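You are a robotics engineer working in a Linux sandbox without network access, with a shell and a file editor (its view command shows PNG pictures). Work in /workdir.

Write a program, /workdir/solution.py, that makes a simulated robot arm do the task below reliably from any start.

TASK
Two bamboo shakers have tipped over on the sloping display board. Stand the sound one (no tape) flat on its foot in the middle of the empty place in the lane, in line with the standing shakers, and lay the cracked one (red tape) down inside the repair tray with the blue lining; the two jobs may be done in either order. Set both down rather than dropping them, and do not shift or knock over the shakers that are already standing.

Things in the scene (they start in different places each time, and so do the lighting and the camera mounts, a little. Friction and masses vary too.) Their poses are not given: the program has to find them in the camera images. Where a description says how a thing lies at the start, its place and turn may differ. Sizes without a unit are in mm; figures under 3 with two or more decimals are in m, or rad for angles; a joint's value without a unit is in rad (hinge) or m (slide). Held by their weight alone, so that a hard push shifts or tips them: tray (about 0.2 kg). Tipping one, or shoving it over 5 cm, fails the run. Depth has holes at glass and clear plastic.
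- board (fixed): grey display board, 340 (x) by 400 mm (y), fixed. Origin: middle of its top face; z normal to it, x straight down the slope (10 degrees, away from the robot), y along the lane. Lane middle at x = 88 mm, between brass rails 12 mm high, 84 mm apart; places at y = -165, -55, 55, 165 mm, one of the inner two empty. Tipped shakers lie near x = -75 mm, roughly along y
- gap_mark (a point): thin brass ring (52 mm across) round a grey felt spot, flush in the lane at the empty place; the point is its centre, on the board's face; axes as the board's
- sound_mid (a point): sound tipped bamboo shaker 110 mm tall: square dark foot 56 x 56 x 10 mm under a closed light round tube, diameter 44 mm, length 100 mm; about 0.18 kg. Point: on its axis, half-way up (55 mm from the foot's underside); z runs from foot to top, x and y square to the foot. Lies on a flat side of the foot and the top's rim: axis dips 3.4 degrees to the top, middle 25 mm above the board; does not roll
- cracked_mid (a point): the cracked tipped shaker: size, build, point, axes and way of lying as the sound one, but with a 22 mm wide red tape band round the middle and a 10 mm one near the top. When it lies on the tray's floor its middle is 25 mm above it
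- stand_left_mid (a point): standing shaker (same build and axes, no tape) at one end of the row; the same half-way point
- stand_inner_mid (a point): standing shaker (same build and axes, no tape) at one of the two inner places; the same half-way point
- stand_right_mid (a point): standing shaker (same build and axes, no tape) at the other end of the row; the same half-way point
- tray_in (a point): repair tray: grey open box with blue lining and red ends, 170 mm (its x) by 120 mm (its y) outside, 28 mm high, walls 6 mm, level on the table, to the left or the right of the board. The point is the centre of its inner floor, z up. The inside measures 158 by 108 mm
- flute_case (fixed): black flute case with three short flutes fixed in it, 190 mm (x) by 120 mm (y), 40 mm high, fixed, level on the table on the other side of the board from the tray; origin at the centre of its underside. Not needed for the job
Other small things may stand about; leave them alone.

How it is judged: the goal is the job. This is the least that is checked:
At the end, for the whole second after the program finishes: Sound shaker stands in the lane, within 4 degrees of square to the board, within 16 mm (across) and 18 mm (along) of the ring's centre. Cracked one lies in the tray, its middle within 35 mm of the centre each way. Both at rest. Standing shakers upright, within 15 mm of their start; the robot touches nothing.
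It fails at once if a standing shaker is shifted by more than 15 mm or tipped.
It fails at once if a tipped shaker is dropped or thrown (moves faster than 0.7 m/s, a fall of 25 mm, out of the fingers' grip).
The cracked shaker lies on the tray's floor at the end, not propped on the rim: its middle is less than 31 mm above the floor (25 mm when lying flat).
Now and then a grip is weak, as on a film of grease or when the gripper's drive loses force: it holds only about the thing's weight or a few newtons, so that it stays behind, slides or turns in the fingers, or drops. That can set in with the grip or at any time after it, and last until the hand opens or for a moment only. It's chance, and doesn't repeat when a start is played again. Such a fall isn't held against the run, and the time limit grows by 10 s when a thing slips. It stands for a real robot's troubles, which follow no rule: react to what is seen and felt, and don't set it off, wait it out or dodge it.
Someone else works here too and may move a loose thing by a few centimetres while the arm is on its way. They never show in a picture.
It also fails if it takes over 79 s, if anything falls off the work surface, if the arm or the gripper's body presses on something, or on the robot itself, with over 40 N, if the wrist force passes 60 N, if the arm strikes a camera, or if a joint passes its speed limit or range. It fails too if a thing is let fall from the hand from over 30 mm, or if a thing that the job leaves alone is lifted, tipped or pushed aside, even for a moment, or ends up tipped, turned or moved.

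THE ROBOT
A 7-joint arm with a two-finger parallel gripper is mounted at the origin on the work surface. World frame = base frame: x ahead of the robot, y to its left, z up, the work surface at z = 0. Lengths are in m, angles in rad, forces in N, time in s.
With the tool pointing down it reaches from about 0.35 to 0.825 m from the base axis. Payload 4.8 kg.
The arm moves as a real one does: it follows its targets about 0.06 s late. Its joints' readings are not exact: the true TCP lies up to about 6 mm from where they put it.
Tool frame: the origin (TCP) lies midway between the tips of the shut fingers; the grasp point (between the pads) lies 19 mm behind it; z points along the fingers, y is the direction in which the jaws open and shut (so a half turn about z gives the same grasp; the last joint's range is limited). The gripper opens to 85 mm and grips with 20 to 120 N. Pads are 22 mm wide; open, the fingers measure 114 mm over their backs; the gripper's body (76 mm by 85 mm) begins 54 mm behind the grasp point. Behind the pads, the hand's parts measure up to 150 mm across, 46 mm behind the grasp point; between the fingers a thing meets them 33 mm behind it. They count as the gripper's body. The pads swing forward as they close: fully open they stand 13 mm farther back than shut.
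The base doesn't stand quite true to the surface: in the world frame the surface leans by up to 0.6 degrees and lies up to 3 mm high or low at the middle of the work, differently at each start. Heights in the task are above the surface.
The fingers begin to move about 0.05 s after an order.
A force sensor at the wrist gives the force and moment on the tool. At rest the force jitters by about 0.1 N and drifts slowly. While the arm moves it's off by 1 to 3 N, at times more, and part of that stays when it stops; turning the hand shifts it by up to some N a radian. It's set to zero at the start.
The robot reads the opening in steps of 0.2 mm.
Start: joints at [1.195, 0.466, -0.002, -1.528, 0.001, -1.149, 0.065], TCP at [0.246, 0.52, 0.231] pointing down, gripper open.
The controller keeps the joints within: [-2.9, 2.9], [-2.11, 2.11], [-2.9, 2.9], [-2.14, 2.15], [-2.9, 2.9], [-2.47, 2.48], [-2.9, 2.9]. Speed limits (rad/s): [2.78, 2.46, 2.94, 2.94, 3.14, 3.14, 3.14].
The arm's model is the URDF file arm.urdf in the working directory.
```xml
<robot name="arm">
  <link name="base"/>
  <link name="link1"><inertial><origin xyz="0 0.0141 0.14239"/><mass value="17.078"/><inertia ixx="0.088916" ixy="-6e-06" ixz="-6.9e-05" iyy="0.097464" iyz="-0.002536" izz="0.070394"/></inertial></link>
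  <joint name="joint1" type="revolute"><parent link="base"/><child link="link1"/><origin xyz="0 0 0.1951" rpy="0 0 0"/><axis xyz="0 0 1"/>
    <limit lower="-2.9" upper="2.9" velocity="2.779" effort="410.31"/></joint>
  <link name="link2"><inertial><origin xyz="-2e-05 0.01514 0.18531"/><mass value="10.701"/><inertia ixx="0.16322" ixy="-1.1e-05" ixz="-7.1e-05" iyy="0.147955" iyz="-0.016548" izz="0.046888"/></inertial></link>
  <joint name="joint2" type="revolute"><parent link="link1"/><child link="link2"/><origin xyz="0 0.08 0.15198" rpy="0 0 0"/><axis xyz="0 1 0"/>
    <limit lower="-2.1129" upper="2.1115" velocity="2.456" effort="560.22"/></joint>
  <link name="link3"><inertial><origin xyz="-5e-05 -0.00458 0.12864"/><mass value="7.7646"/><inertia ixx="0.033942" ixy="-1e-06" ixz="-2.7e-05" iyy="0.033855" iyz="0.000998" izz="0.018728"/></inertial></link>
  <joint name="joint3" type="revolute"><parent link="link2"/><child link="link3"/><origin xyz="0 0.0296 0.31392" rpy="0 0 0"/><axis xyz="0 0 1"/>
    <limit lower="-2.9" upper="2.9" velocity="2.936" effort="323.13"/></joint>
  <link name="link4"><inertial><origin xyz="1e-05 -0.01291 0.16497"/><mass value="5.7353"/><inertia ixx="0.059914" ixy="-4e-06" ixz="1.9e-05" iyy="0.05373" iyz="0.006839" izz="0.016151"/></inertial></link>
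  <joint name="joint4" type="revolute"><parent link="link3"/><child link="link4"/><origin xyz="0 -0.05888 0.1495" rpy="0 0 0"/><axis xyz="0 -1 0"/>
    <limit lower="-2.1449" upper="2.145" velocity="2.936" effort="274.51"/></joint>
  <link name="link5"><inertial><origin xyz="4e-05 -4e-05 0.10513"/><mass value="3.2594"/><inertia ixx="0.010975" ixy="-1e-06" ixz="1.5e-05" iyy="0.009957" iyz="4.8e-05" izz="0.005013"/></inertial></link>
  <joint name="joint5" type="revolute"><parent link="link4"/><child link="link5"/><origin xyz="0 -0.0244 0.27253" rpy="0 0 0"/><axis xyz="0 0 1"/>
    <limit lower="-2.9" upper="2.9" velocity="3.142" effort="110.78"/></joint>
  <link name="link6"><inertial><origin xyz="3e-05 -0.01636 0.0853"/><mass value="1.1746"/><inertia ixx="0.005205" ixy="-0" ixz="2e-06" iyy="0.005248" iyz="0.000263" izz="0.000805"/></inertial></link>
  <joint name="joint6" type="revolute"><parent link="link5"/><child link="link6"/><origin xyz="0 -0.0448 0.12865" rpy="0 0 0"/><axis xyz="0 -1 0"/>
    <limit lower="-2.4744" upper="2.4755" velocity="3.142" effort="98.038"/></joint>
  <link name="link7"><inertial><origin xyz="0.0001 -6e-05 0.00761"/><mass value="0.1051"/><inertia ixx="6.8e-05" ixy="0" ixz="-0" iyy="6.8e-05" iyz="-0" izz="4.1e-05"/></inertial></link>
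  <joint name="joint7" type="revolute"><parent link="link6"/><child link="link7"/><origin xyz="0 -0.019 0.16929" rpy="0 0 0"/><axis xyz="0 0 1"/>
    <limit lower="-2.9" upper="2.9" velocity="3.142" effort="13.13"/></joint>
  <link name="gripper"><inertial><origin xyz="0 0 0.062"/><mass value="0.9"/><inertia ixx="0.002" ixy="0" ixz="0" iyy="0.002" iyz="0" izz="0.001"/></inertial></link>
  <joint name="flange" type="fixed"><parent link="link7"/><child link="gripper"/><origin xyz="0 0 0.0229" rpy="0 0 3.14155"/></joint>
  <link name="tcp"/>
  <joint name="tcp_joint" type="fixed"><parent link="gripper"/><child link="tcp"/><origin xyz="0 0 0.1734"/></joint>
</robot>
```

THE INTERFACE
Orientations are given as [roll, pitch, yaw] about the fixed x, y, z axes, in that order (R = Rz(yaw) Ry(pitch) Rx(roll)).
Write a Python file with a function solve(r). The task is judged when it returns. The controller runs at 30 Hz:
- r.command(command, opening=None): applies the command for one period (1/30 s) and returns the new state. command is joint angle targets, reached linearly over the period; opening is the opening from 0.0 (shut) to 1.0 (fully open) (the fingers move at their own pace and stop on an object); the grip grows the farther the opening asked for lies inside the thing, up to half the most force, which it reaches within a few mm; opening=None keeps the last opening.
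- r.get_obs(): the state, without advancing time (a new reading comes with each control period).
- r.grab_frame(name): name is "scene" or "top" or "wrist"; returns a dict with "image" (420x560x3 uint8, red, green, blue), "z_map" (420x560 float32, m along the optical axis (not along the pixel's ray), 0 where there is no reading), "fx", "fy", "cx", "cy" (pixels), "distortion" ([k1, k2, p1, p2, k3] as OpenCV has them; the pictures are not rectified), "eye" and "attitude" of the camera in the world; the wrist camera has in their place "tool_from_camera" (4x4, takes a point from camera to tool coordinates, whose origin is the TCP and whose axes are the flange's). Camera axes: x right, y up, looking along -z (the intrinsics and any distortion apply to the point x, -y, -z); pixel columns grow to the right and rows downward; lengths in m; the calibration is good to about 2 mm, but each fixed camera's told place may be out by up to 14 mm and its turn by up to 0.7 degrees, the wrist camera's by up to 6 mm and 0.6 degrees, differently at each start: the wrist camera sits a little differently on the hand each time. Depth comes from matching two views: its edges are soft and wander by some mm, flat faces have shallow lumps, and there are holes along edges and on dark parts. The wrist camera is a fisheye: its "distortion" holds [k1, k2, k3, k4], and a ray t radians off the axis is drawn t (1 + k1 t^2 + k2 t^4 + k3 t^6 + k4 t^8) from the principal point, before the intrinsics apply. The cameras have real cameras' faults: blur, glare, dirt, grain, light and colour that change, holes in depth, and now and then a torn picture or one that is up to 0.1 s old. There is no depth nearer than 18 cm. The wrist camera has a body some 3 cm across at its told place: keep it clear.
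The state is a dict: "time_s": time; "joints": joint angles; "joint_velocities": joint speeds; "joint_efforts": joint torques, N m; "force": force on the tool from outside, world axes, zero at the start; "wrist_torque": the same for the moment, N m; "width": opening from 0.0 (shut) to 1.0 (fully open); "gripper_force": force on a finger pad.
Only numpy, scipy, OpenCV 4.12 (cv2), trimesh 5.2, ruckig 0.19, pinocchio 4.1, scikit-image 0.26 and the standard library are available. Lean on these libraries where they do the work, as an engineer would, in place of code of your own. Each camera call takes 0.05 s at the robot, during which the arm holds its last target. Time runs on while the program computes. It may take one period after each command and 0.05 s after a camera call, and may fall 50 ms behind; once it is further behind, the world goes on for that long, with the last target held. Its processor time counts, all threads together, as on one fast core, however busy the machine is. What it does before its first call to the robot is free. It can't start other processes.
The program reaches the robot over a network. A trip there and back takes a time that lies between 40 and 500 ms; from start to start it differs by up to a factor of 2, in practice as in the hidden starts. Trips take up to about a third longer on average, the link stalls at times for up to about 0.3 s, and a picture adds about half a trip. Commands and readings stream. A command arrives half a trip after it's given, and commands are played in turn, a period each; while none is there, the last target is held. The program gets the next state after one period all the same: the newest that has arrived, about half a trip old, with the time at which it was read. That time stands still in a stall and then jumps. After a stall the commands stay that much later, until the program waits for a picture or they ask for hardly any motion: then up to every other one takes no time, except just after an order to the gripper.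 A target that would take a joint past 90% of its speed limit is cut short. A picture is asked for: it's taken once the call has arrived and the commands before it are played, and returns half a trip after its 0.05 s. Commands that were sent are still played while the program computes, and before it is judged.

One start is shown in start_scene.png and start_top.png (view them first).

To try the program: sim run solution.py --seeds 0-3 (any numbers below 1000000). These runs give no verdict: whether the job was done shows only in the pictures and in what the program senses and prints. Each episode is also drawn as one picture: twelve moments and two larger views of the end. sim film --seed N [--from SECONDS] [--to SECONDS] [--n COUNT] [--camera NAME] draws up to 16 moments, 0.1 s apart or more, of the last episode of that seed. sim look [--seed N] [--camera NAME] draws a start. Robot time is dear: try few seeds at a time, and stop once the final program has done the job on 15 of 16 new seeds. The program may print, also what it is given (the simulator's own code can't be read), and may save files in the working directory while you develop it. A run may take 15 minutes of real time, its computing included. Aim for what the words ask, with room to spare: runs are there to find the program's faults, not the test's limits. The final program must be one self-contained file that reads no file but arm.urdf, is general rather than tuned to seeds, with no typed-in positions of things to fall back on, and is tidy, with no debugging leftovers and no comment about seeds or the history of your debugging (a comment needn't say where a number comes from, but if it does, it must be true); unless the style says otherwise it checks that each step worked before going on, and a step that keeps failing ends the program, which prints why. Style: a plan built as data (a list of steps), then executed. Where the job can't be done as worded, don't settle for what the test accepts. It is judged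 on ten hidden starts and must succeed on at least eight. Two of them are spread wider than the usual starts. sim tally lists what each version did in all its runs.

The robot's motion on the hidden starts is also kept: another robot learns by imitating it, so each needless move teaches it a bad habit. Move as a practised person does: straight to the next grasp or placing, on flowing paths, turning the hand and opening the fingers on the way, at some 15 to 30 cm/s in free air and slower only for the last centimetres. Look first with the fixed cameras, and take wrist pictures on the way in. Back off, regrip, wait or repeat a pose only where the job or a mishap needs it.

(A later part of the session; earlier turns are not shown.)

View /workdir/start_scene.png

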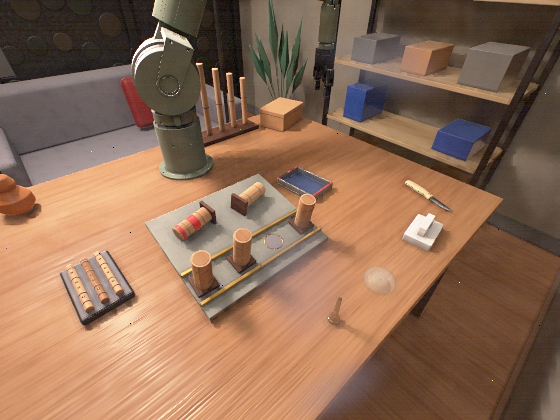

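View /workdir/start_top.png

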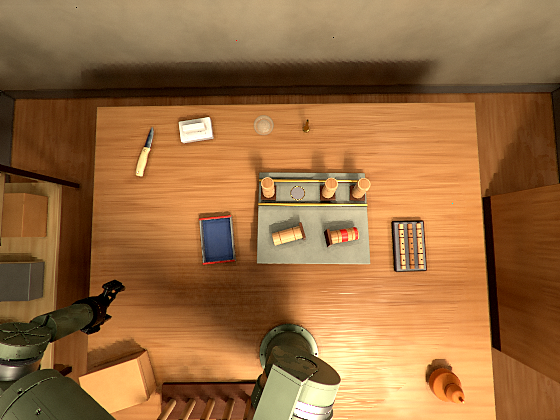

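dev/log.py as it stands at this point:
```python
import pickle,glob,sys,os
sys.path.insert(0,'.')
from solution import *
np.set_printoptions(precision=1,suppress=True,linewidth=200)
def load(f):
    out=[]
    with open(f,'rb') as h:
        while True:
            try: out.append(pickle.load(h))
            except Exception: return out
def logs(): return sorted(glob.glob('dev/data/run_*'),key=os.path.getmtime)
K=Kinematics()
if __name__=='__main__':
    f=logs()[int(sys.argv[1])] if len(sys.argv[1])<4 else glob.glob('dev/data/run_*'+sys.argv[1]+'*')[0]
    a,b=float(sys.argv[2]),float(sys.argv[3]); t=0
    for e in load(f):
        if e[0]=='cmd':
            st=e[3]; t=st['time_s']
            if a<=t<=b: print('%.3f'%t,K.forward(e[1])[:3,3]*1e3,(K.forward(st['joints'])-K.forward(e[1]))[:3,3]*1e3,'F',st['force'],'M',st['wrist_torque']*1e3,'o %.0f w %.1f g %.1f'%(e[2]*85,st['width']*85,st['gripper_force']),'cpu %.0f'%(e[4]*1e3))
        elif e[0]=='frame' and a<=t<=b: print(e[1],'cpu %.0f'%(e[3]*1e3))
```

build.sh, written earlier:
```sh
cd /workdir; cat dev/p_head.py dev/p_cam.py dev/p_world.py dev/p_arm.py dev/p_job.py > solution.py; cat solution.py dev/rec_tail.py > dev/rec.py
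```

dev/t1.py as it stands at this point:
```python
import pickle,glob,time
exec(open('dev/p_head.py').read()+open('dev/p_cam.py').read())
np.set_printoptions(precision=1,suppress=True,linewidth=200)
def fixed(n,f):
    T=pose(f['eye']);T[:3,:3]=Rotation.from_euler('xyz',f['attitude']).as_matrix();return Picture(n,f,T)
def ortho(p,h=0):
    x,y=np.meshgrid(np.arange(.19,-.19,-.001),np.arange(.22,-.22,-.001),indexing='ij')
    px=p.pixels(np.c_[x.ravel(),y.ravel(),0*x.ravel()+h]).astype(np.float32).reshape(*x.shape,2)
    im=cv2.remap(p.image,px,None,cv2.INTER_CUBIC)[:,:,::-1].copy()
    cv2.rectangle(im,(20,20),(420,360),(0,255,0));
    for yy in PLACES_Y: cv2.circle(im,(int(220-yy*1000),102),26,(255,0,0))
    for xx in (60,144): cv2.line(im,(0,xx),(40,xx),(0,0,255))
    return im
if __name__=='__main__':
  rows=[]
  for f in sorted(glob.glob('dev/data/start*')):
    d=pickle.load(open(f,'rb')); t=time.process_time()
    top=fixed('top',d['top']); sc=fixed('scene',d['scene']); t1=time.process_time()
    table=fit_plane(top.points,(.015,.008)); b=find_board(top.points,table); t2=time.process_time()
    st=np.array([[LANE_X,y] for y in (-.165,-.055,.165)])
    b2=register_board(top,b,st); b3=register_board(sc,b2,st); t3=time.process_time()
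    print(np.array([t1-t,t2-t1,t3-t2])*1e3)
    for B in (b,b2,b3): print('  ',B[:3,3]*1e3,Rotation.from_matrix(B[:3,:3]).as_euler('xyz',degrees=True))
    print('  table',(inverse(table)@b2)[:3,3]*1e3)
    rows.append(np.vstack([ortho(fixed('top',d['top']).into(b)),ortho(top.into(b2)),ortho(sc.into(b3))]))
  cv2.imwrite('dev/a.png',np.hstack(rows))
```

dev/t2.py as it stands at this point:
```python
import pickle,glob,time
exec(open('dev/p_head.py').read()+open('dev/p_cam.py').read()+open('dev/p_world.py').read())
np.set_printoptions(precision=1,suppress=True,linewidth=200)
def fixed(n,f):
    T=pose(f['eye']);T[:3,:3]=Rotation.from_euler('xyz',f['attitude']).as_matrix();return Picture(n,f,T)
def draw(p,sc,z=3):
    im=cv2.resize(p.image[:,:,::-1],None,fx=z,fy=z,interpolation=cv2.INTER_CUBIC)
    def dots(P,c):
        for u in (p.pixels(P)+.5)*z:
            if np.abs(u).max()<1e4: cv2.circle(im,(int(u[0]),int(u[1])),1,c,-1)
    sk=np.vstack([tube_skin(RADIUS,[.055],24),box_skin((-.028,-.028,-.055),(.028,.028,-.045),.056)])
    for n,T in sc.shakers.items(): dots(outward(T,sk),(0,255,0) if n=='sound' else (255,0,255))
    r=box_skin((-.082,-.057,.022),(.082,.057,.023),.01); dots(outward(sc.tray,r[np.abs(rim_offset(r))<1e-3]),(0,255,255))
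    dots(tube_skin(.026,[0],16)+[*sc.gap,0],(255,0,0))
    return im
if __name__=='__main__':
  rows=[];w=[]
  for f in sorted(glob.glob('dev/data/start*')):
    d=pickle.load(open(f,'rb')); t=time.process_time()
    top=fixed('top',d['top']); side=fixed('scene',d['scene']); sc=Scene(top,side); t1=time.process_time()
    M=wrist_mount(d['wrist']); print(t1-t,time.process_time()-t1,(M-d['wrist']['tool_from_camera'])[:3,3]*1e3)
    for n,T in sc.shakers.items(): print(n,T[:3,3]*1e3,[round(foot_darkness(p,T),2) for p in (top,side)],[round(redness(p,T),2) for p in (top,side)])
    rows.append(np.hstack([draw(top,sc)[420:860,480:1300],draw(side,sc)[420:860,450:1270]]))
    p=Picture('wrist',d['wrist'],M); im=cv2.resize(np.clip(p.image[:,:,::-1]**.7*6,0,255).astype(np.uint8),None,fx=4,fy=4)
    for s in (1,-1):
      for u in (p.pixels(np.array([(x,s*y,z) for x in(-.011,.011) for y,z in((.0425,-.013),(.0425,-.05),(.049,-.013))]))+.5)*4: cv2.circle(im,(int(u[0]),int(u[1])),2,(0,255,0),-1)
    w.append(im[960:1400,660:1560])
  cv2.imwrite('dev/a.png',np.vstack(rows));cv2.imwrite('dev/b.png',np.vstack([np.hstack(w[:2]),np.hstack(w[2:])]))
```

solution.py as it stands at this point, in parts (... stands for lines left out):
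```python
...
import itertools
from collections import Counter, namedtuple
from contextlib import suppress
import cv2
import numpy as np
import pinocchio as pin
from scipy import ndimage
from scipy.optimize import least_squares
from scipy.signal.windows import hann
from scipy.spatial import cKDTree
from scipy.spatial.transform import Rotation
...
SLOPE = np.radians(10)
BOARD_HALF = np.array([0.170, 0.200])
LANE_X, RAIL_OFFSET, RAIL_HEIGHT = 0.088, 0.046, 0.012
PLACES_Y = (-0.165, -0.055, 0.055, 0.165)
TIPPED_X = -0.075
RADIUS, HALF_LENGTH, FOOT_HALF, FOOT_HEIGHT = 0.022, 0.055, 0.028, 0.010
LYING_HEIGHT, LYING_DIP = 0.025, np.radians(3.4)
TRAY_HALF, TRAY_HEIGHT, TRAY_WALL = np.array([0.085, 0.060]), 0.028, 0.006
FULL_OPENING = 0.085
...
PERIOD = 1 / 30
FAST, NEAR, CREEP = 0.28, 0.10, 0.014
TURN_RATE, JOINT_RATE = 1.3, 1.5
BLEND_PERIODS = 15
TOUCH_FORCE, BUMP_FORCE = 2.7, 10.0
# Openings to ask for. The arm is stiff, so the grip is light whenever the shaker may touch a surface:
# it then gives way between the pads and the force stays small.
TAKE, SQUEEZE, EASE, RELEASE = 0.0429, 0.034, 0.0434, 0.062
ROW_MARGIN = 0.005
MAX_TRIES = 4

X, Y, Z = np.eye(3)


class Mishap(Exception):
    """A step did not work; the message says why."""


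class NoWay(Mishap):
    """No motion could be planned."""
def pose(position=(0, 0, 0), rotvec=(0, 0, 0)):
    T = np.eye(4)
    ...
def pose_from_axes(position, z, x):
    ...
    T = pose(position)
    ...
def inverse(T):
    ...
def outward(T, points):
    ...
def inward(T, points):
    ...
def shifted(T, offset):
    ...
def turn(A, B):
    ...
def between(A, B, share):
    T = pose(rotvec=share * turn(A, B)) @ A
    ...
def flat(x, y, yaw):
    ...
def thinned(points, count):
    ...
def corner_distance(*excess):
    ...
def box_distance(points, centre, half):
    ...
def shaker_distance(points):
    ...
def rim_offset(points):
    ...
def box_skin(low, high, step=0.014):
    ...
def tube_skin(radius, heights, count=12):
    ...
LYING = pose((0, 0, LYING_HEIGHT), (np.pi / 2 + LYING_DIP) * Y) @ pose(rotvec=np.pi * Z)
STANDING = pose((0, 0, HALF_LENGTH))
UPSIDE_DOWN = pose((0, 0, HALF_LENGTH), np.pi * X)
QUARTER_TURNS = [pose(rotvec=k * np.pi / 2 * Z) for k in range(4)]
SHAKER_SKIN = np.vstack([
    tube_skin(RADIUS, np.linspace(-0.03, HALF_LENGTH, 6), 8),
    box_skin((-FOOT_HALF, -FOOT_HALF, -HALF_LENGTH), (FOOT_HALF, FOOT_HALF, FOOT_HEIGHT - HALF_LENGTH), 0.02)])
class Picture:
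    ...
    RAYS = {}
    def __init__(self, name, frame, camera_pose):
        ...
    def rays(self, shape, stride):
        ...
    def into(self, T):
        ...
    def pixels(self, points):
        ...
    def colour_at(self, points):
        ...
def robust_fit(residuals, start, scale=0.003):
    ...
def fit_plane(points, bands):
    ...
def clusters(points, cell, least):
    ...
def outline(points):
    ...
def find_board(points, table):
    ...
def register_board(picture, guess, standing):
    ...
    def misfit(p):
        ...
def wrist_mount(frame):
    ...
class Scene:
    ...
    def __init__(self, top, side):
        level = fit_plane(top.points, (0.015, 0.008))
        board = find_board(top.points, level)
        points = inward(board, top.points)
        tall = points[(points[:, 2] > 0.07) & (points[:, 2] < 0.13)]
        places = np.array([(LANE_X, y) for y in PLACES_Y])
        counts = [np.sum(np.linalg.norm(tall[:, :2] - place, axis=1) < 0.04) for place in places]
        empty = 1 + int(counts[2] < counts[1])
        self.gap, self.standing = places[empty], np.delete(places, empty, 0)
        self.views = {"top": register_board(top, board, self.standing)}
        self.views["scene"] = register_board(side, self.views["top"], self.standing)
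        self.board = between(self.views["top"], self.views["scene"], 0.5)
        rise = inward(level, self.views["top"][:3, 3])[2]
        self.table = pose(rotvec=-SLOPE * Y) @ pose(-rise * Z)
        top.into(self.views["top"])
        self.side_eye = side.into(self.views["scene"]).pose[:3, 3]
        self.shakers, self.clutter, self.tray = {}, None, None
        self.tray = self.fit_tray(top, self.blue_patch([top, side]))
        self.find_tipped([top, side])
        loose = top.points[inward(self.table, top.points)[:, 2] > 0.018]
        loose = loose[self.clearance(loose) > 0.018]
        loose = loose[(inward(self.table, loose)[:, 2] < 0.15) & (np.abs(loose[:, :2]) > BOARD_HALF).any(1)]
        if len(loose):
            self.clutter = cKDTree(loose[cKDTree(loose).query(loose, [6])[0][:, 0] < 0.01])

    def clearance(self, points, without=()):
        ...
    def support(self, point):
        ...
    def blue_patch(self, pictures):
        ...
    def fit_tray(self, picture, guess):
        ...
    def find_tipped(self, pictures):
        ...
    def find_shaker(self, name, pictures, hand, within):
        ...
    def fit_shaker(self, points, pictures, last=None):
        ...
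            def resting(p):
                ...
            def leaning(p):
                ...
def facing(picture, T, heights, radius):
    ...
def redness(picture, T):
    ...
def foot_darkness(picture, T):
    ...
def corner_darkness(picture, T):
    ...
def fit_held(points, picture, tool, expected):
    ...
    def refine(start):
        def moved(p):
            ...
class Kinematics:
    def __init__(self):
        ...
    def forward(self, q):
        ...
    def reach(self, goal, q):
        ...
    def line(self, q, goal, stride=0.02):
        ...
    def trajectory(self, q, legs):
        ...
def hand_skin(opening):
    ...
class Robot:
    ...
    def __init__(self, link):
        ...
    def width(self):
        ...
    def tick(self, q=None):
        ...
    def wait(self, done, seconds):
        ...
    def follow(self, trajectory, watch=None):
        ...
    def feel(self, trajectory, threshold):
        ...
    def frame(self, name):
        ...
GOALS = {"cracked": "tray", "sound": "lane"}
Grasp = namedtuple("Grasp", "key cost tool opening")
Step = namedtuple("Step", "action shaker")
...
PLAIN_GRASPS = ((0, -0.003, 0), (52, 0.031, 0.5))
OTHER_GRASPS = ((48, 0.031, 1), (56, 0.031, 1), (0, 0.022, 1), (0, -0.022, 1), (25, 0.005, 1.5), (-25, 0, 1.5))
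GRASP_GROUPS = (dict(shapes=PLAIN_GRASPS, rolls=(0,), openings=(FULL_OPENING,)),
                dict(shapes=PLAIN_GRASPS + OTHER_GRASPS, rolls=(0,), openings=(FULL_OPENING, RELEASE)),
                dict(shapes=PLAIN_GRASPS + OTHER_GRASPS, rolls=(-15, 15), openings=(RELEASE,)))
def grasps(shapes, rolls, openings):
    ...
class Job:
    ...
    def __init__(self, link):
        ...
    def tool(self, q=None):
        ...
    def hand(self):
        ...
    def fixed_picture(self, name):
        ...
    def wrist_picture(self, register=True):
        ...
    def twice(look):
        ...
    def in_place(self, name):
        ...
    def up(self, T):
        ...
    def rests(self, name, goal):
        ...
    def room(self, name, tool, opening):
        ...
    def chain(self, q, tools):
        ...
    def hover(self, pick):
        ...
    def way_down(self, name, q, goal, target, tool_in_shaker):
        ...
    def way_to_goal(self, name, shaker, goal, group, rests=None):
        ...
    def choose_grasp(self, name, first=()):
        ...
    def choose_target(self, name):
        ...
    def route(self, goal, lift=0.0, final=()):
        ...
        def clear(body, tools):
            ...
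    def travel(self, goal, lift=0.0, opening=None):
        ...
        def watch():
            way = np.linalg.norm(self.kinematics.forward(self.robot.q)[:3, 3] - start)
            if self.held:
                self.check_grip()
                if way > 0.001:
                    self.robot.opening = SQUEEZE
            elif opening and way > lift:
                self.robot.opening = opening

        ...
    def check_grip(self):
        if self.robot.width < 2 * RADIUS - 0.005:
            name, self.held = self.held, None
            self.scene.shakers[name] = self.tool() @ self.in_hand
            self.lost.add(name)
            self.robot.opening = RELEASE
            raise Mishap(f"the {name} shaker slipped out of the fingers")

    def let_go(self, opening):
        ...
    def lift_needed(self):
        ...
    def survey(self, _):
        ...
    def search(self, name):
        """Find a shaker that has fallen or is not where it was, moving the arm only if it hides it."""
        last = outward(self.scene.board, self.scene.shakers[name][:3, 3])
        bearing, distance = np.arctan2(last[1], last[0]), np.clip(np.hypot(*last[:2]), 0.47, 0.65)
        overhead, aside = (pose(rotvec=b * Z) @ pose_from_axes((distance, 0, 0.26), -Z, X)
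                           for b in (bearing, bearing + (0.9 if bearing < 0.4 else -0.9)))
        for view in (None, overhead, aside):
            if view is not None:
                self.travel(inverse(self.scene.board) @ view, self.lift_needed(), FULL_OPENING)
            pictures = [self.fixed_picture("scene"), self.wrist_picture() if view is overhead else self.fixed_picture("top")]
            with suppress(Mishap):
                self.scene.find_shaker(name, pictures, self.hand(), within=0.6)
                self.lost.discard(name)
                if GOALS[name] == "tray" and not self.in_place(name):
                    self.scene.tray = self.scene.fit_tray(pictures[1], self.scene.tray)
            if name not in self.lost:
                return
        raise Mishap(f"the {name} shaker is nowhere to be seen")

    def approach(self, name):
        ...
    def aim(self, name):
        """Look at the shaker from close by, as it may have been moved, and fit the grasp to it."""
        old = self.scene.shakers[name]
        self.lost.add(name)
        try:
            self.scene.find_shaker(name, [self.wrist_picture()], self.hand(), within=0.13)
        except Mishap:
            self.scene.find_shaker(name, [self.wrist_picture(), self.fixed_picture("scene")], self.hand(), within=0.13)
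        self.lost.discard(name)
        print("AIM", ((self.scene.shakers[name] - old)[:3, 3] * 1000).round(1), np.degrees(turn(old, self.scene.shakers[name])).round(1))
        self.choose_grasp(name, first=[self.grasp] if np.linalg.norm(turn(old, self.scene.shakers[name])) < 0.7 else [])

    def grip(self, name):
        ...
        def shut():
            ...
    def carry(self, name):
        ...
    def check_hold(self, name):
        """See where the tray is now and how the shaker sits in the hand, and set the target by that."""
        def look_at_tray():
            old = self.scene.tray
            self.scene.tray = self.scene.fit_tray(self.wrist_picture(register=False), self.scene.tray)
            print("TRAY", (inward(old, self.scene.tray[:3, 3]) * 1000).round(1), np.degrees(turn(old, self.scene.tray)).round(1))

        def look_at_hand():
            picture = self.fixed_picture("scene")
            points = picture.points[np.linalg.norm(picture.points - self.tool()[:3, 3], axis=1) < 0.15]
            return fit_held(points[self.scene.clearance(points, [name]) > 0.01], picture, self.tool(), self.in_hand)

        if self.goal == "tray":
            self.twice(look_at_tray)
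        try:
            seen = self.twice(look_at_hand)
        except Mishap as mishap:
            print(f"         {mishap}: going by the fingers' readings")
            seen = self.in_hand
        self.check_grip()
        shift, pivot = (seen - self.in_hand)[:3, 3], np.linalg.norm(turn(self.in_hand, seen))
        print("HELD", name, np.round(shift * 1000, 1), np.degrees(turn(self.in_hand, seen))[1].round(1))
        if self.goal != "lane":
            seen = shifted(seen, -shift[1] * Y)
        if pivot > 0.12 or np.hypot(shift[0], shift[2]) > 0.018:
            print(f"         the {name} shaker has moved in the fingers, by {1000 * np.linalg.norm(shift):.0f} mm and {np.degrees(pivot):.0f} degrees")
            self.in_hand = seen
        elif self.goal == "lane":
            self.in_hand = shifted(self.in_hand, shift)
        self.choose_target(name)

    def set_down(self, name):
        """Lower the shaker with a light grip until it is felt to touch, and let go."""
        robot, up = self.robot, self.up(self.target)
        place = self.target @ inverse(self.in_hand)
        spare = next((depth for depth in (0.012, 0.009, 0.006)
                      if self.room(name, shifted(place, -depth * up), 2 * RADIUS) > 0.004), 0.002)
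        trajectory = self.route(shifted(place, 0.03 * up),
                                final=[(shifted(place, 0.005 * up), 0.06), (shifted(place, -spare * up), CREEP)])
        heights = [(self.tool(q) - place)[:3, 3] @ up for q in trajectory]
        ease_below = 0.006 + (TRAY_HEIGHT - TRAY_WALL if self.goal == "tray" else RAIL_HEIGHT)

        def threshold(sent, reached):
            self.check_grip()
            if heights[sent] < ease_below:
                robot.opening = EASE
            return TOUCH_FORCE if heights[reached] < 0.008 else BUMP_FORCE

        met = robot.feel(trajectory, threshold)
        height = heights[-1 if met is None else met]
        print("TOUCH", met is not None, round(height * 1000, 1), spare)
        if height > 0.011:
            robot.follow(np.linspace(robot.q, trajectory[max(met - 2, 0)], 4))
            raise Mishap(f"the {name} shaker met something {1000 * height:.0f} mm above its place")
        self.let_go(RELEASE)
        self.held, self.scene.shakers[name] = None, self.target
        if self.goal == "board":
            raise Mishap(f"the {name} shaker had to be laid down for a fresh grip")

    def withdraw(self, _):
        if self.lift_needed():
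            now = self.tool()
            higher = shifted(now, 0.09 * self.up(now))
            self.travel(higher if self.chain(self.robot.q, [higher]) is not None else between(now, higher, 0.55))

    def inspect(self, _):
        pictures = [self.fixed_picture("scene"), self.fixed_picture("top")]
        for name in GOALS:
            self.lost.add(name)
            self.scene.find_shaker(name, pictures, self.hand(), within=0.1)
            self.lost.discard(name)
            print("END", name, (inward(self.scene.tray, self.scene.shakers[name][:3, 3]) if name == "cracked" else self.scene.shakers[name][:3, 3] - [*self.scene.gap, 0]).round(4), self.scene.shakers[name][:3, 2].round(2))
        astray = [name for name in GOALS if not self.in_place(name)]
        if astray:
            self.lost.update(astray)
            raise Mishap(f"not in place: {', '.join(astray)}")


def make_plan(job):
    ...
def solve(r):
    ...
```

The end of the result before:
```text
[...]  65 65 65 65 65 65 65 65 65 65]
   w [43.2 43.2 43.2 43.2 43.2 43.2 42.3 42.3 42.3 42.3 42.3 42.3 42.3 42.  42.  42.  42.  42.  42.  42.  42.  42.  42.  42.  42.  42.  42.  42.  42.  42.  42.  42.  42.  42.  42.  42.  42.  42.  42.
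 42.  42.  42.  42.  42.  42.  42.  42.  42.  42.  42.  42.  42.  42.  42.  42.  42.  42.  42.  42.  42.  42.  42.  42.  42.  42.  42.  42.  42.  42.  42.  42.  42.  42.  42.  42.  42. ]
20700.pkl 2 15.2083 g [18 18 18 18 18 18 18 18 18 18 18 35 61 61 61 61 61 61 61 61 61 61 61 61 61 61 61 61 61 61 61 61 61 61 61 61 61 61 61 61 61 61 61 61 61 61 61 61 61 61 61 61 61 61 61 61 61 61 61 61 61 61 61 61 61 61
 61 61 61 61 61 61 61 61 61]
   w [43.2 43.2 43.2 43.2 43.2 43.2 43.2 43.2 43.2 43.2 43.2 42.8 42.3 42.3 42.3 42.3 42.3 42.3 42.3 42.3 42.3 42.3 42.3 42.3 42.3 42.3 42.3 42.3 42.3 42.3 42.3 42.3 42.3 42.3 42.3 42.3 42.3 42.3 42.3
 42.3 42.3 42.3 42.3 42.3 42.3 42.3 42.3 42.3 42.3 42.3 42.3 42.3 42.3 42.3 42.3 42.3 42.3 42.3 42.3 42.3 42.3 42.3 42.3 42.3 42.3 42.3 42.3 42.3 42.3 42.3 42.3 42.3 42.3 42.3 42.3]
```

```bash
cd /workdir; python dev/log.py 15442 53.0 54.6 | cut -c1-135 | awk 'NR%2==0';  python dev/log.py 9189 9.3 10.7 | cut -c1-135 | awk 'NR%2==0'
```

```text
53.033 [611.2  34.8 148.3] [-41.5  -2.1  21.2] F [-1.1 -0.6 -0.3] M [681.2 -23.6 -52.2] o 43 w 39.5 g 61.9 cpu 0
53.108 [619.   35.7 143.9] [-30.3   0.   20.5] F [ 2.1 -0.1  0.3] M [ 675.9 -126.2  -29.2] o 43 w 39.5 g 61.9 cpu 0
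53.167 [622.6  36.1 139.7] [-19.8   1.3  18.9] F [ 1.8  2.3 -1.2] M [ 727.6 -179.2   22.9] o 43 w 40.9 g 24.1 cpu 0
53.242 [623.4  36.3 135.7] [-6.7  2.2 14. ] F [ 1.4  0.2 -2.1] M [ 662.9 -192.9   55. ] o 43 w 43.5 g 1.1 cpu 0
53.308 [622.9  36.2 131.8] [0.4 2.3 9.9] F [ 1.  -0.5 -2.8] M [ 752.  -285.8  103.9] o 43 w 43.5 g 2.1 cpu 0
53.375 [622.3  36.2 128.1] [2.2 1.6 7.2] F [ 1.3  0.1 -3.2] M [ 756.1 -227.6   51.9] o 43 w 43.5 g 2.1 cpu 0
53.442 [621.7  36.1 124.9] [2.  1.1 7.9] F [ 0.6  0.2 -3.2] M [ 767.2 -153.4    2.6] o 43 w 43.5 g 2.0 cpu 0
53.508 [621.3  36.1 122.3] [2.7 1.5 9.1] F [ 0.4 -0.4 -2.6] M [ 702.8 -135.8  -19.7] o 43 w 43.5 g 2.0 cpu 0
53.575 [621.   36.1 120.5] [2.7 1.7 8.3] F [ 0.1 -0.3 -2.1] M [ 702.6 -145.9  -22.3] o 43 w 43.5 g 2.0 cpu 0
53.642 [620.7  36.1 119.3] [2.  1.2 7.4] F [-0.4  0.2 -2.1] M [ 704.  -133.6  -16.8] o 43 w 43.5 g 2.0 cpu 0
53.708 [620.6  36.1 118.3] [1.6 1.  6.8] F [-0.6 -0.6 -2.4] M [ 695.6 -110.    -6.1] o 43 w 43.5 g 2.0 cpu 0
53.775 [620.4  36.1 117.4] [1.6 1.  6.7] F [-0.5 -0.7 -2.1] M [ 689.9 -115.1  -13.7] o 43 w 43.5 g 2.0 cpu 0
53.842 [620.3  36.  116.5] [1.8 1.2 6.5] F [-0.5  0.2 -2.1] M [ 671.8 -116.1    1.5] o 43 w 43.5 g 2.0 cpu 0
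53.908 [620.2  36.  115.7] [1.8 1.2 5.8] F [ 0.2  0.1 -1.9] M [ 682.4 -115.   -18.3] o 43 w 43.5 g 2.0 cpu 0
53.967 [620.1  36.  115.1] [1.5 0.7 4.7] F [ 0.3 -0.2 -1.8] M [ 686.5 -129.6  -12.3] o 43 w 43.5 g 2.0 cpu 0
54.042 [620.   36.  114.7] [ 0.8 -0.   2.8] F [ 0.6 -0.2 -1.6] M [ 692.4 -111.1  -18.7] o 43 w 43.5 g 2.0 cpu 0
54.108 [620.   36.  114.5] [ 0.3 -0.5  1.3] F [0.6 0.9 0.7] M [ 440.7 -109.2   40.8] o 43 w 43.5 g 1.9 cpu 0
54.167 [620.   36.  114.5] [-0.1 -0.8  0.3] F [ 1.2 -0.   1.6] M [ 239.8 -282.9  202. ] o 43 w 43.5 g 1.9 cpu 0
54.233 [620.   36.  114.5] [ 0.1 -1.1 -0.1] F [1.3 0.2 1.4] M [ 351.1 -220.4  132.2] o 62 w 43.5 g 1.6 cpu 0
54.300 [620.   36.  114.5] [ 0.2 -1.  -0.1] F [ 1.2 -0.1  1.2] M [ 321.5 -220.2  151.5] o 62 w 43.5 g 1.6 cpu 0
54.375 [620.   36.  114.5] [ 0.2 -0.7 -0.1] F [ 1.6 -1.   1.4] M [ 227.1 -220.5  140.1] o 62 w 43.5 g 1.5 cpu 0
54.442 [620.   36.  114.5] [ 0.1 -0.4 -0.2] F [ 1.1 -0.6 -0.4] M [ 509.4 -153.2   37.2] o 62 w 49.3 g 0.3 cpu 0
54.508 [620.   36.  114.5] [ 0.  -0.3 -0.3] F [ 0.3 -0.5  0.2] M [432.  -80.1 -35.2] o 62 w 59.0 g 0.0 cpu 0
54.575 [620.1  36.  115.3] [-0.2 -0.2 -1.1] F [ 0.1 -0.5  0.2] M [434.6 -77.7 -17.3] o 62 w 62.0 g 0.0 cpu 0
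9.358 [472.7 351.2  72.6] [ -6.7 -37.   47.4] F [-0.8 -1.  -0.5] M [-83.6 119.8  -9.4] o 34 w 42.5 g 38.3 cpu 0
9.425 [473.9 358.6  61.9] [ -6.  -37.2  48.1] F [-1.  -1.4 -1.1] M [-64.5  73.2 -18.6] o 43 w 42.5 g 38.3 cpu 0
9.492 [474.6 363.1  53.7] [ -4.5 -31.5  42.5] F [-1.1 -1.2 -0.5] M [-12.6  61.9  -6.8] o 43 w 42.5 g 38.3 cpu 0
9.558 [474.9 365.1  47.9] [ -3.4 -23.1  32.4] F [ 1.2  2.2 -0.2] M [46.7 33.3  0.7] o 43 w 42.5 g 38.3 cpu 0
9.625 [475.  365.7  43.4] [ -3.6 -15.5  21. ] F [-1.   2.5 -1.3] M [69.3 43.6 -6.6] o 43 w 42.5 g 38.3 cpu 0
9.683 [475.  365.7  39.4] [ -4.2 -11.3  13.4] F [-0.8  1.5 -3. ] M [ 53.7  80.5 -18.6] o 43 w 43.5 g 8.7 cpu 0
9.758 [475.  365.7  35.8] [-4.  -7.5  7. ] F [ 0.3  0.1 -3.5] M [ 51.   65.7 -14.7] o 43 w 43.5 g 8.3 cpu 0
9.825 [475.  365.7  32.7] [-3.1 -5.2  6. ] F [-0.3 -0.6 -2.1] M [29.2 61.9  1.2] o 43 w 43.5 g 8.3 cpu 0
9.892 [475.  365.8  30.4] [-1.7 -3.1  7.4] F [ 0.4 -0.2 -2.2] M [ 6.4 83.9  0.4] o 43 w 43.5 g 8.3 cpu 0
9.950 [475.  365.8  28.8] [-0.1 -1.2  9.1] F [ 0.4 -0.8 -1.1] M [ 7.6 64.8 -5.5] o 43 w 43.5 g 8.3 cpu 0
10.017 [475.  365.8  27.6] [ 1.4  0.6 10.3] F [ 0.3  0.9 -1.4] M [-1.  43.1 -9.8] o 43 w 43.5 g 8.3 cpu 0
10.092 [475.  365.8  26.7] [ 2.3  1.8 10. ] F [-0.1 -0.1 -1.5] M [-1.5 63.4 -7.5] o 43 w 43.5 g 8.3 cpu 0
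10.158 [475.  365.8  25.7] [2.3 2.  8.7] F [-0.1 -0.7 -1.5] M [ 19.2  47.6 -17. ] o 43 w 43.5 g 8.3 cpu 0
10.225 [475.  365.8  24.8] [1.8 1.7 6.7] F [-0.   1.  -2.2] M [15.9 95.3 -7. ] o 43 w 43.5 g 8.3 cpu 0
10.292 [475.  365.8  23.9] [1.1 1.2 4.9] F [-0.4  0.4 -1.4] M [ 4.  65.3  3.3] o 43 w 43.5 g 8.3 cpu 0
10.350 [475.  365.8  22.9] [0.8 1.  4. ] F [-0.5 -0.2 -2.6] M [-1.5 79.2 -8.5] o 43 w 43.5 g 8.3 cpu 0
10.417 [475.  365.8  22.5] [0.7 0.9 3.1] F [-2.8 -0.1 19.3] M [ -5.4 291.3  -8.9] o 62 w 43.5 g 9.7 cpu 0
10.492 [475.  365.8  22.5] [0.8 0.9 2.4] F [-3.9 -2.7 19.9] M [-532.4  519.4  -51.5] o 62 w 43.5 g 9.8 cpu 0
10.558 [475.  365.8  22.5] [1.1 1.1 2.1] F [-3.7 -2.6 19.3] M [-493.   479.8  -32.7] o 62 w 43.5 g 9.8 cpu 0
10.625 [475.  365.8  22.5] [1.4 1.4 1.8] F [-3.5 -3.2 19.5] M [-565.6  441.   -55.9] o 62 w 43.5 g 9.8 cpu 0
10.692 [475.  365.8  22.5] [1.5 1.6 1.3] F [-0.4  0.   0.5] M [-13.2  39.6 -11.2] o 62 w 51.7 g 0.0 cpu 0
```

```bash
cd /workdir; python - <<'E'
import re
s=open('dev/p_job.py').read()
a=s.index('        shift, pivot = (seen'); b=s.index('        self.choose_target(name)\n\n    def set_down')
s=s[:a]+'''        pivot = turn(self.in_hand, seen)[1]
        if abs(pivot) > 0.06:
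            self.in_hand = pose(PAD, pivot * Y) @ shifted(self.in_hand, -PAD)
        slide = (seen - self.in_hand)[:3, 3] * (1, 0, 1)
        slid = np.linalg.norm(slide) > 0.016
        self.in_hand = shifted(self.in_hand, slide * (1 if slid else 0.5 if self.goal == "lane" else 0))
        if slid or abs(pivot) > 0.12:
            print(f"         it has turned {np.degrees(pivot):.0f} degrees and slid "
                  f"{1000 * np.linalg.norm(slide):.0f} mm in the fingers: allowing for that")
'''+s[b:]
s=s.replace('''        ease_below = 0.006 + (TRAY_HEIGHT - TRAY_WALL if self.goal == "tray" else RAIL_HEIGHT)
''','''        light = min(EASE, robot.width + 0.002)
''').replace('''heights[sent] < ease_below:
                robot.opening = EASE''','''heights[sent] < 0.017:
                robot.opening = light''')
s=s.replace("self.robot.width < 2 * RADIUS - 0.005","self.robot.width < SQUEEZE + 0.002").replace("if way > 0.001:","if way > 0.0003:")
s=re.sub(r'\n *print\("(BOARD|AIM|TRAY|HELD|TOUCH|END)".*','',s)
s=s.replace("            old = self.scene.tray\n","")
s=s.replace('''            self.lost.discard(name)
        astray =''','''            self.lost.discard(name)
        self.report()
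        astray =''')
s=s.replace('''    def inspect(self, _):''','''    def report(self):
        across, along = 1000 * (self.scene.shakers["sound"][:2, 3] - self.scene.gap)
        x, y, z = 1000 * inward(self.scene.tray, self.scene.shakers["cracked"][:3, 3])
        print(f"         sound shaker: {across:.0f} mm across and {along:.0f} mm along from the ring's centre")
        print(f"         cracked shaker: {x:.0f} and {y:.0f} mm from the tray's centre, {z:.0f} mm above its floor")

    def inspect(self, _):''')
open('dev/p_job.py','w').write(s)
s=open('dev/p_cam.py').read()
s=re.sub(r"\n *print\('MOUNT'.*",'',s)
open('dev/p_cam.py','w').write(s)
s=open('dev/p_head.py').read()
s=s.replace("X, Y, Z = np.eye(3)\n","X, Y, Z = np.eye(3)\nPAD = -0.014 * Z  # middle of the line along which the pads hold a tube, in the tool frame\n")
open('dev/p_head.py','w').write(s)
s=open('dev/p_world.py').read()
s=s.replace("[:, 2] < 0.15) & (np.abs(loose","[:, 2] < 0.19) & (np.abs(loose")
open('dev/p_world.py','w').write(s)
E
sh dev/build.sh; sed -n '1,420p' solution.py
```

```bash
cd /workdir; sed -n '420,800p' solution.py
```

```bash
cd /workdir; sed -n '800,1200p' solution.py; awk 'length>120' solution.py | wc -l
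```

```text
"""Stand the sound shaker in the lane's empty place and lay the cracked one in the repair tray.

Things are kept in the board's frame. Every camera is registered to the board on its own, so the
errors of its mount drop out, and the wrist camera tells where the board is for the arm.
"""
import itertools
from collections import Counter, namedtuple
from contextlib import suppress

import cv2
import numpy as np
import pinocchio as pin
from scipy import ndimage
from scipy.optimize import least_squares
from scipy.signal.windows import hann
from scipy.spatial import cKDTree
from scipy.spatial.transform import Rotation

cv2.setNumThreads(1)

# Sizes from the task (m, rad).
SLOPE = np.radians(10)
BOARD_HALF = np.array([0.170, 0.200])
LANE_X, RAIL_OFFSET, RAIL_HEIGHT = 0.088, 0.046, 0.012
PLACES_Y = (-0.165, -0.055, 0.055, 0.165)
TIPPED_X = -0.075
RADIUS, HALF_LENGTH, FOOT_HALF, FOOT_HEIGHT = 0.022, 0.055, 0.028, 0.010
LYING_HEIGHT, LYING_DIP = 0.025, np.radians(3.4)
TRAY_HALF, TRAY_HEIGHT, TRAY_WALL = np.array([0.085, 0.060]), 0.028, 0.006
FULL_OPENING = 0.085

# Motion and sensing (m, rad, s, N).
PERIOD = 1 / 30
FAST, NEAR, CREEP = 0.28, 0.10, 0.014
TURN_RATE, JOINT_RATE = 1.3, 1.5
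BLEND_PERIODS = 15
TOUCH_FORCE, BUMP_FORCE = 2.7, 10.0
# Openings to ask for. The arm is stiff, so the grip is light whenever the shaker may touch a surface:
# it then gives way between the pads and the force stays small.
TAKE, SQUEEZE, EASE, RELEASE = 0.0429, 0.034, 0.0434, 0.062
ROW_MARGIN = 0.005
MAX_TRIES = 4

X, Y, Z = np.eye(3)
PAD = -0.014 * Z  # middle of the line along which the pads hold a tube, in the tool frame


class Mishap(Exception):
    """A step did not work; the message says why."""


class NoWay(Mishap):
    """No motion could be planned."""


# ---------------------------------------------------------------------------------- geometry

def pose(position=(0, 0, 0), rotvec=(0, 0, 0)):
    T = np.eye(4)
    T[:3, :3] = pin.exp3(np.asarray(rotvec, float))
    T[:3, 3] = position
    return T


def pose_from_axes(position, z, x):
    """The pose whose z axis is z and whose x axis is as near to x as can be."""
    z = z / np.linalg.norm(z)
    x = x - z * (x @ z)
    x = x / np.linalg.norm(x)
    T = pose(position)
    T[:3, :3] = np.c_[x, np.cross(z, x), z]
    return T


def inverse(T):
    return np.linalg.inv(T)


def outward(T, points):
    return points @ T[:3, :3].T + T[:3, 3]


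def inward(T, points):
    return (points - T[:3, 3]) @ T[:3, :3]


def shifted(T, offset):
    return pose(offset) @ T


def turn(A, B):
    """The rotation vector that takes A's attitude to B's."""
    return pin.log3(B[:3, :3] @ A[:3, :3].T)


def between(A, B, share):
    T = pose(rotvec=share * turn(A, B)) @ A
    T[:3, 3] = (1 - share) * A[:3, 3] + share * B[:3, 3]
    return T


def flat(x, y, yaw):
    return pose((x, y, 0), yaw * Z)


def thinned(points, count):
    return points[np.linspace(0, len(points) - 1, min(count, len(points))).astype(int)]


def corner_distance(*excess):
    """Signed distance to a shape, from how far points lie beyond its bounds in each direction."""
    outside = np.sqrt(sum(np.maximum(e, 0) ** 2 for e in excess))
    return outside + np.minimum(np.maximum.reduce(excess), 0)


def box_distance(points, centre, half):
    return corner_distance(*(np.abs(points - centre) - half).T)


def shaker_distance(points):
    """Signed distance to a shaker, in its frame: origin half-way up, z from foot to top."""
    x, y, z = points.T
    tube = corner_distance(np.hypot(x, y) - RADIUS, np.abs(z) - HALF_LENGTH)
    foot = corner_distance(np.abs(x) - FOOT_HALF, np.abs(y) - FOOT_HALF,
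                           np.abs(z + HALF_LENGTH - FOOT_HEIGHT / 2) - FOOT_HEIGHT / 2)
    return np.minimum(tube, foot)


def rim_offset(points):
    """Signed distance, seen from above, to the middle line of the tray's walls."""
    beyond = np.abs(points[..., :2]) - (TRAY_HALF - TRAY_WALL / 2)
    return np.maximum(beyond[..., 0], beyond[..., 1])


def box_skin(low, high, step=0.014):
    """Points on the faces of a box."""
    axes = [np.linspace(a, b, int(np.ceil(abs(b - a) / step)) + 1) for a, b in zip(low, high)]
    grid = np.stack(np.meshgrid(*axes), -1).reshape(-1, 3)
    return grid[(np.isclose(grid, low) | np.isclose(grid, high)).any(1)]


def tube_skin(radius, heights, count=12):
    angles = np.linspace(0, 2 * np.pi, count, endpoint=False)
    return np.array([(radius * np.cos(a), radius * np.sin(a), h) for h in heights for a in angles])


LYING = pose((0, 0, LYING_HEIGHT), (np.pi / 2 + LYING_DIP) * Y) @ pose(rotvec=np.pi * Z)
STANDING = pose((0, 0, HALF_LENGTH))
UPSIDE_DOWN = pose((0, 0, HALF_LENGTH), np.pi * X)
QUARTER_TURNS = [pose(rotvec=k * np.pi / 2 * Z) for k in range(4)]
SHAKER_SKIN = np.vstack([
    tube_skin(RADIUS, np.linspace(-0.03, HALF_LENGTH, 6), 8),
    box_skin((-FOOT_HALF, -FOOT_HALF, -HALF_LENGTH), (FOOT_HALF, FOOT_HALF, FOOT_HEIGHT - HALF_LENGTH), 0.02)])


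# ---------------------------------------------------------------------------------- cameras

class Picture:
    """One frame as a point cloud. The pose says where the camera is in the frame in use."""

    RAYS = {}

    def __init__(self, name, frame, camera_pose):
        self.image, self.pose = frame["image"], camera_pose
        self.lens = cv2.fisheye if name == "wrist" else cv2
        self.matrix = np.array([[frame["fx"], 0, frame["cx"]], [0, frame["fy"], frame["cy"]], [0, 0, 1]])
        self.distortion = np.array(frame["distortion"], float)
        stride = 3 if name == "wrist" else 1
        depth = frame["z_map"][::stride, ::stride]
        if name not in self.RAYS:
            self.RAYS[name] = self.rays(depth.shape, stride)
        filled = np.where(depth > 0, depth, cv2.medianBlur(np.ascontiguousarray(depth), 3))
        step = cv2.morphologyEx(filled, cv2.MORPH_GRADIENT, cv2.getStructuringElement(cv2.MORPH_CROSS, (3, 3)))
        off_edges = step < 8 * stride * depth / frame["fx"]
        seen = np.flatnonzero(off_edges & (depth < 1.5))
        points = outward(camera_pose, self.RAYS[name][seen] * depth.reshape(-1, 1)[seen])
        x, y, z = points.T
        in_reach = (x > 0.17) & (x < 0.9) & (np.abs(y) < 0.7) & (z > -0.05) & (z < 0.3)
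        self.points = points[in_reach]
        self.colours = self.image[::stride, ::stride].reshape(-1, 3)[seen[in_reach]].astype(float)

    def rays(self, shape, stride):
        """Each pixel's ray at unit depth, undistorted on a coarse grid and interpolated."""
        coarse = (shape[1] // 4, shape[0] // 4)
        u, v = (((np.arange(c) + 0.5) * n / c - 0.5) * stride for c, n in zip(coarse, shape[::-1]))
        pixels = np.stack(np.meshgrid(u, v), -1).reshape(-1, 1, 2)
        plane = self.lens.undistortPoints(pixels, self.matrix, self.distortion)
        plane = cv2.resize(plane.reshape(coarse[1], coarse[0], 2), shape[::-1]).reshape(-1, 2)
        return np.c_[plane[:, 0], -plane[:, 1], -np.ones(len(plane))]

    def into(self, T):
        """Re-express the picture in the frame T."""
        self.points, self.pose = inward(T, self.points), inverse(T) @ self.pose
        return self

    def pixels(self, points):
        ahead = (inward(self.pose, points) * (1, -1, -1)).reshape(-1, 1, 3)
        return self.lens.projectPoints(ahead, np.zeros(3), np.zeros(3), self.matrix, self.distortion)[0][:, 0]

    def colour_at(self, points):
        pixels = self.pixels(points).astype(np.float32)[None]
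        return cv2.remap(self.image, pixels, None, cv2.INTER_LINEAR, borderMode=cv2.BORDER_REPLICATE)[0].astype(float)


def robust_fit(residuals, start, scale=0.003):
    return least_squares(residuals, start, loss="cauchy", f_scale=scale, x_scale="jac",
                         ftol=2e-3, xtol=1e-4, max_nfev=20)


def fit_plane(points, bands):
    """The frame of the plane near z = 0 that most points lie on; bands narrow the search."""
    points = thinned(points, 3000)
    design = np.c_[points[:, :2], np.ones(len(points))]
    counts, edges = np.histogram(points[:, 2], np.arange(-0.042, 0.043, 0.004))
    plane = np.array([0, 0, edges[np.argmax(ndimage.uniform_filter1d(counts, 3))] + 0.002])
    for band in bands:
        on = np.abs(design @ plane - points[:, 2]) < band
        if on.sum() < 100:
            raise Mishap("too little of a flat face is in the picture")
        plane = np.linalg.lstsq(design[on], points[on, 2], rcond=None)[0]
    return pose_from_axes(plane[2] * Z, np.array([-plane[0], -plane[1], 1]), X)


def clusters(points, cell, least):
    """Index sets of the points that hang together seen from above, largest first."""
    if len(points) < least:
        return []
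    cells = ((points[:, :2] - points[:, :2].min(0)) / cell).astype(int)
    grid = np.zeros(cells.max(0) + 1, bool)
    grid[tuple(cells.T)] = True
    labels = ndimage.label(grid, np.ones((3, 3)))[0][tuple(cells.T)]
    counts = np.bincount(labels)
    return [np.flatnonzero(labels == k) for k in np.argsort(-counts) if counts[k] >= least]


def outline(points):
    """Centre, sides and yaw of the rectangle round the points, with its x side nearest to x."""
    centre, sides, degrees = cv2.minAreaRect(points[:, :2].astype(np.float32))
    quarters = round(degrees / 90)
    return np.array(centre), np.array(sides[::-1] if quarters % 2 else sides), np.radians(degrees - 90 * quarters)


def find_board(points, table):
    """The board's pose: the largest patch that slopes as it does, and its outline."""
    raised = inward(table, points)
    raised = raised[(raised[:, 2] > 0.014) & (raised[:, 2] < 0.13)]
    votes = []
    for yaw in np.radians(np.arange(-40, 41, 4)):
        tilt = flat(0, 0, yaw) @ pose(rotvec=SLOPE * Y)
        counts, edges = np.histogram(raised @ tilt[:3, 2], np.arange(0, 0.3, 0.006))
        votes.append((counts.max(), tilt @ pose((edges[counts.argmax()] + 0.003) * Z)))
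    face = max(votes, key=lambda vote: vote[0])[1]
    face = face @ fit_plane(inward(face, raised), (0.008, 0.006))
    on = inward(face, raised)
    on = on[np.abs(on[:, 2]) < 0.007]
    on = on[cKDTree(on).query(on, [14])[0][:, 0] < 0.012]
    for patch in clusters(on, 0.005, 2000)[:1]:
        centre, sides, yaw = outline(on[patch])
        if np.all(np.abs(sides - 2 * BOARD_HALF) < 0.04):
            return table @ face @ flat(*centre, yaw)
    raise Mishap("the board is not in the picture")


def register_board(picture, guess, standing):
    """The board's pose from its face, its rails and the shakers that stand at the given places."""
    points = inward(guess, picture.points)
    points = points[np.all(np.abs(points[:, :2]) < BOARD_HALF + 0.03, axis=1)]
    face = fit_plane(points[np.all(np.abs(points[:, :2]) < BOARD_HALF - 0.025, axis=1)], (0.010, 0.006, 0.004))
    if face[2, 2] < np.cos(0.06):
        raise Mishap("the board's face does not match the picture")
    points, board = inward(face, points), guess @ face
    x, y, z = points.T
    rails = points[(z > 0.008) & (z < 0.016) & (np.abs(np.abs(x - LANE_X) - RAIL_OFFSET) < 0.03)]
    points = points[(z > 0.02) & (z < 0.12) & (np.abs(x - LANE_X) < 0.06)]
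    gaps, nearest = cKDTree(standing).query(points[:, :2])
    seen = [(thinned(points[(nearest == k) & (gaps < 0.055)], 120), place) for k, place in enumerate(standing)]
    seen = [(part, place) for part, place in seen if len(part) >= 25]
    if not seen:
        raise Mishap("the standing shakers are not in the picture")
    points = np.vstack([part for part, _ in seen])
    places = np.vstack([np.tile([*place, HALF_LENGTH], (len(part), 1)) for part, place in seen])
    away = points - inward(board, picture.pose[:3, 3])
    start = np.median(points - places + 0.6 * RADIUS * away / np.linalg.norm(away, axis=1)[:, None], axis=0)
    rails = thinned(rails[np.abs(np.abs(rails[:, 0] - start[0] - LANE_X) - RAIL_OFFSET) < 0.01], 120)

    def misfit(p):
        across = np.abs(inward(flat(*p), rails)[:, 0] - LANE_X) - RAIL_OFFSET
        return np.r_[shaker_distance(inward(flat(*p), points) - places), 0.5 * across, np.full(10, 0.06 * p[2])]

    fit = robust_fit(misfit, [start[0], start[1], 0])
    if np.median(np.abs(fit.fun[:len(points)])) > 0.005:
        raise Mishap("the standing shakers do not match the picture")
    return board @ flat(*fit.x)


def wrist_mount(frame):
    """The wrist camera's pose on the hand, moved until the open pads' outlines match the picture.

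    The outlines say little about the distance along the line of sight, so that stays as told.
    """
    told = np.array(frame["tool_from_camera"])
    picture = Picture("wrist", frame, told)
    grey = cv2.GaussianBlur(np.log(picture.image.mean(2) + 10), (0, 0), 1.0)
    half, tip, face = 0.011, -0.013, FULL_OPENING / 2
    edges = [((-half, face, tip - 0.022), (-half, face, tip - 0.002)),
             ((-0.008, face, tip), (0.008, face, tip)),
             ((half, face + 0.002, tip), (half, face + 0.005, tip))]
    shifts = np.array(list(itertools.product(np.linspace(-0.007, 0.007, 15), repeat=3)))
    score = -0.02 * (np.linalg.norm(shifts, axis=1) / 0.006) ** 2
    for side, (a, b) in itertools.product((1, -1), edges):
        points = np.linspace(a, b, 5) * (1, side, 1)
        pixels = picture.pixels(points)
        motion = np.stack([picture.pixels(points - 0.001 * axis) - pixels for axis in (X, Y, Z)]) / 0.001
        along = (pixels[-1] - pixels[0]) / np.linalg.norm(pixels[-1] - pixels[0])
        out = 2 * side * np.array([along[1], -along[0]])
        moved = pixels + np.tensordot(shifts, motion, 1)
        outside, inside = (ndimage.map_coordinates(grey, (moved + o).T[::-1], order=1) for o in (out, -out))
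        score += np.median(outside - inside, axis=0) / len(edges)
    shift, sight = shifts[score.argmax()], tip * Z - told[:3, 3]
    return shifted(told, shift - sight * (shift @ sight) / (sight @ sight))


# ---------------------------------------------------------------------------------- the scene

class Scene:
    """What is known of the work place. All but `board` and `views` is in the board's frame."""

    def __init__(self, top, side):
        level = fit_plane(top.points, (0.015, 0.008))
        board = find_board(top.points, level)
        points = inward(board, top.points)
        tall = points[(points[:, 2] > 0.07) & (points[:, 2] < 0.13)]
        places = np.array([(LANE_X, y) for y in PLACES_Y])
        counts = [np.sum(np.linalg.norm(tall[:, :2] - place, axis=1) < 0.04) for place in places]
        empty = 1 + int(counts[2] < counts[1])
        self.gap, self.standing = places[empty], np.delete(places, empty, 0)
        self.views = {"top": register_board(top, board, self.standing)}
        self.views["scene"] = register_board(side, self.views["top"], self.standing)
        self.board = between(self.views["top"], self.views["scene"], 0.5)
        rise = inward(level, self.views["top"][:3, 3])[2]
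        self.table = pose(rotvec=-SLOPE * Y) @ pose(-rise * Z)
        top.into(self.views["top"])
        self.side_eye = side.into(self.views["scene"]).pose[:3, 3]
        self.shakers, self.clutter, self.tray = {}, None, None
        self.tray = self.fit_tray(top, self.blue_patch([top, side]))
        self.find_tipped([top, side])
        loose = top.points[inward(self.table, top.points)[:, 2] > 0.018]
        loose = loose[self.clearance(loose) > 0.018]
        loose = loose[(inward(self.table, loose)[:, 2] < 0.19) & (np.abs(loose[:, :2]) > BOARD_HALF).any(1)]
        if len(loose):
            self.clutter = cKDTree(loose[cKDTree(loose).query(loose, [6])[0][:, 0] < 0.01])

    def clearance(self, points, without=()):
        """Distance from each point to the nearest thing, leaving out the named ones."""
        x, y, z = points.T
        distances = [inward(self.table, points)[:, 2],
                     corner_distance(np.abs(x) - BOARD_HALF[0], np.abs(y) - BOARD_HALF[1], z),
                     corner_distance(np.abs(np.abs(x - LANE_X) - RAIL_OFFSET) - 0.004,
                                     np.abs(y) - BOARD_HALF[1], z - RAIL_HEIGHT)]
        places = self.standing[np.abs(y[:, None] - self.standing[:, 1]).argmin(1)]
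        distances.append(shaker_distance(np.c_[points[:, :2] - places, z - HALF_LENGTH]) - ROW_MARGIN)
        distances += [shaker_distance(inward(T, points)) for name, T in self.shakers.items() if name not in without]
        if self.tray is not None and "tray" not in without:
            inside = inward(self.tray, points)
            rim = rim_offset(inside)
            distances.append(corner_distance(np.abs(rim) - TRAY_WALL / 2, inside[:, 2] + TRAY_WALL - TRAY_HEIGHT))
            distances.append(corner_distance(rim, inside[:, 2]))
        if self.clutter is not None:
            distances.append(self.clutter.query(points, distance_upper_bound=0.02)[0] - 0.003)
        return np.minimum.reduce(distances)

    def support(self, point):
        """The frame of the surface below a point."""
        if np.all(np.abs(point[:2]) < BOARD_HALF):
            return np.eye(4)
        return self.tray if rim_offset(inward(self.tray, point)) < 0 else self.table

    def blue_patch(self, pictures):
        """A first guess at the tray's pose, from its lining."""
        points = np.vstack([picture.points for picture in pictures])
        red, green, blue = np.vstack([picture.colours for picture in pictures]).T
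        points = inward(self.table, points[(blue - red > 0.05 * blue + 4) & (blue > green) & (np.abs(points[:, 1]) > BOARD_HALF[1])])
        points = points[np.abs(points[:, 2] - TRAY_WALL) < 0.014]
        for patch in clusters(points, 0.005, 200):
            centre, sides, yaw = outline(points[patch])
            if 0.1 < sides.max() < 0.21:
                return self.table @ flat(*centre, yaw + (sides[1] > sides[0]) * np.pi / 2) @ pose(TRAY_WALL * Z)
        raise Mishap("the tray's blue lining is not in the picture")

    def fit_tray(self, picture, guess):
        """The tray's pose from its rim, which may lie some centimetres from the guess."""
        points = inward(guess, picture.points)
        near = np.all(np.abs(points[:, :2]) < TRAY_HALF + 0.07, axis=1) & (np.abs(points[:, 2]) < 0.05)
        near[near] = np.abs(picture.points[near, 1]) > BOARD_HALF[1] + 0.008
        points = points[near]
        table = fit_plane(points[rim_offset(points) > 0.01], (0.008, 0.005)) @ pose(TRAY_WALL * Z)
        if table[2, 2] < np.cos(0.06):
            raise Mishap("the table round the tray does not match the picture")
        points, guess = inward(table, points), guess @ table
        rim = thinned(points[(points[:, 2] > 0.007) & (points[:, 2] < 0.028)], 400)
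        if len(rim) < 40:
            raise Mishap("the tray's rim is not in the picture")
        shifts = np.array(list(itertools.product(np.linspace(-0.056, 0.056, 15), repeat=2)))
        votes = []
        for yaw in (0, -0.15, 0.15, -0.3, 0.3):
            turned = inward(flat(0, 0, yaw), thinned(rim, 100))[:, :2]
            score = np.exp(-(rim_offset(turned - shifts[:, None]) / 0.007) ** 2).mean(1)
            score -= 0.1 * abs(yaw) + np.linalg.norm(shifts, axis=1)
            votes.append((score.max(), flat(0, 0, yaw) @ flat(*shifts[score.argmax()], 0)))
        start = max(votes, key=lambda vote: vote[0])[1]
        rim = inward(start, rim)
        fit = robust_fit(lambda p: np.r_[rim_offset(inward(flat(*p), rim)), 0.1 * p[:2]], np.zeros(3))
        on_rim = np.sum(np.abs(fit.fun) < 0.008)
        if on_rim < max(30, 2 * np.sum(fit.fun > 0.008)):
            raise Mishap("the tray's rim does not match the picture")
        return guess @ start @ flat(*fit.x)

    def find_tipped(self, pictures):
        """Find both tipped shakers on the board and tell them apart by the tape."""
        points = np.vstack([picture.points for picture in pictures])
```

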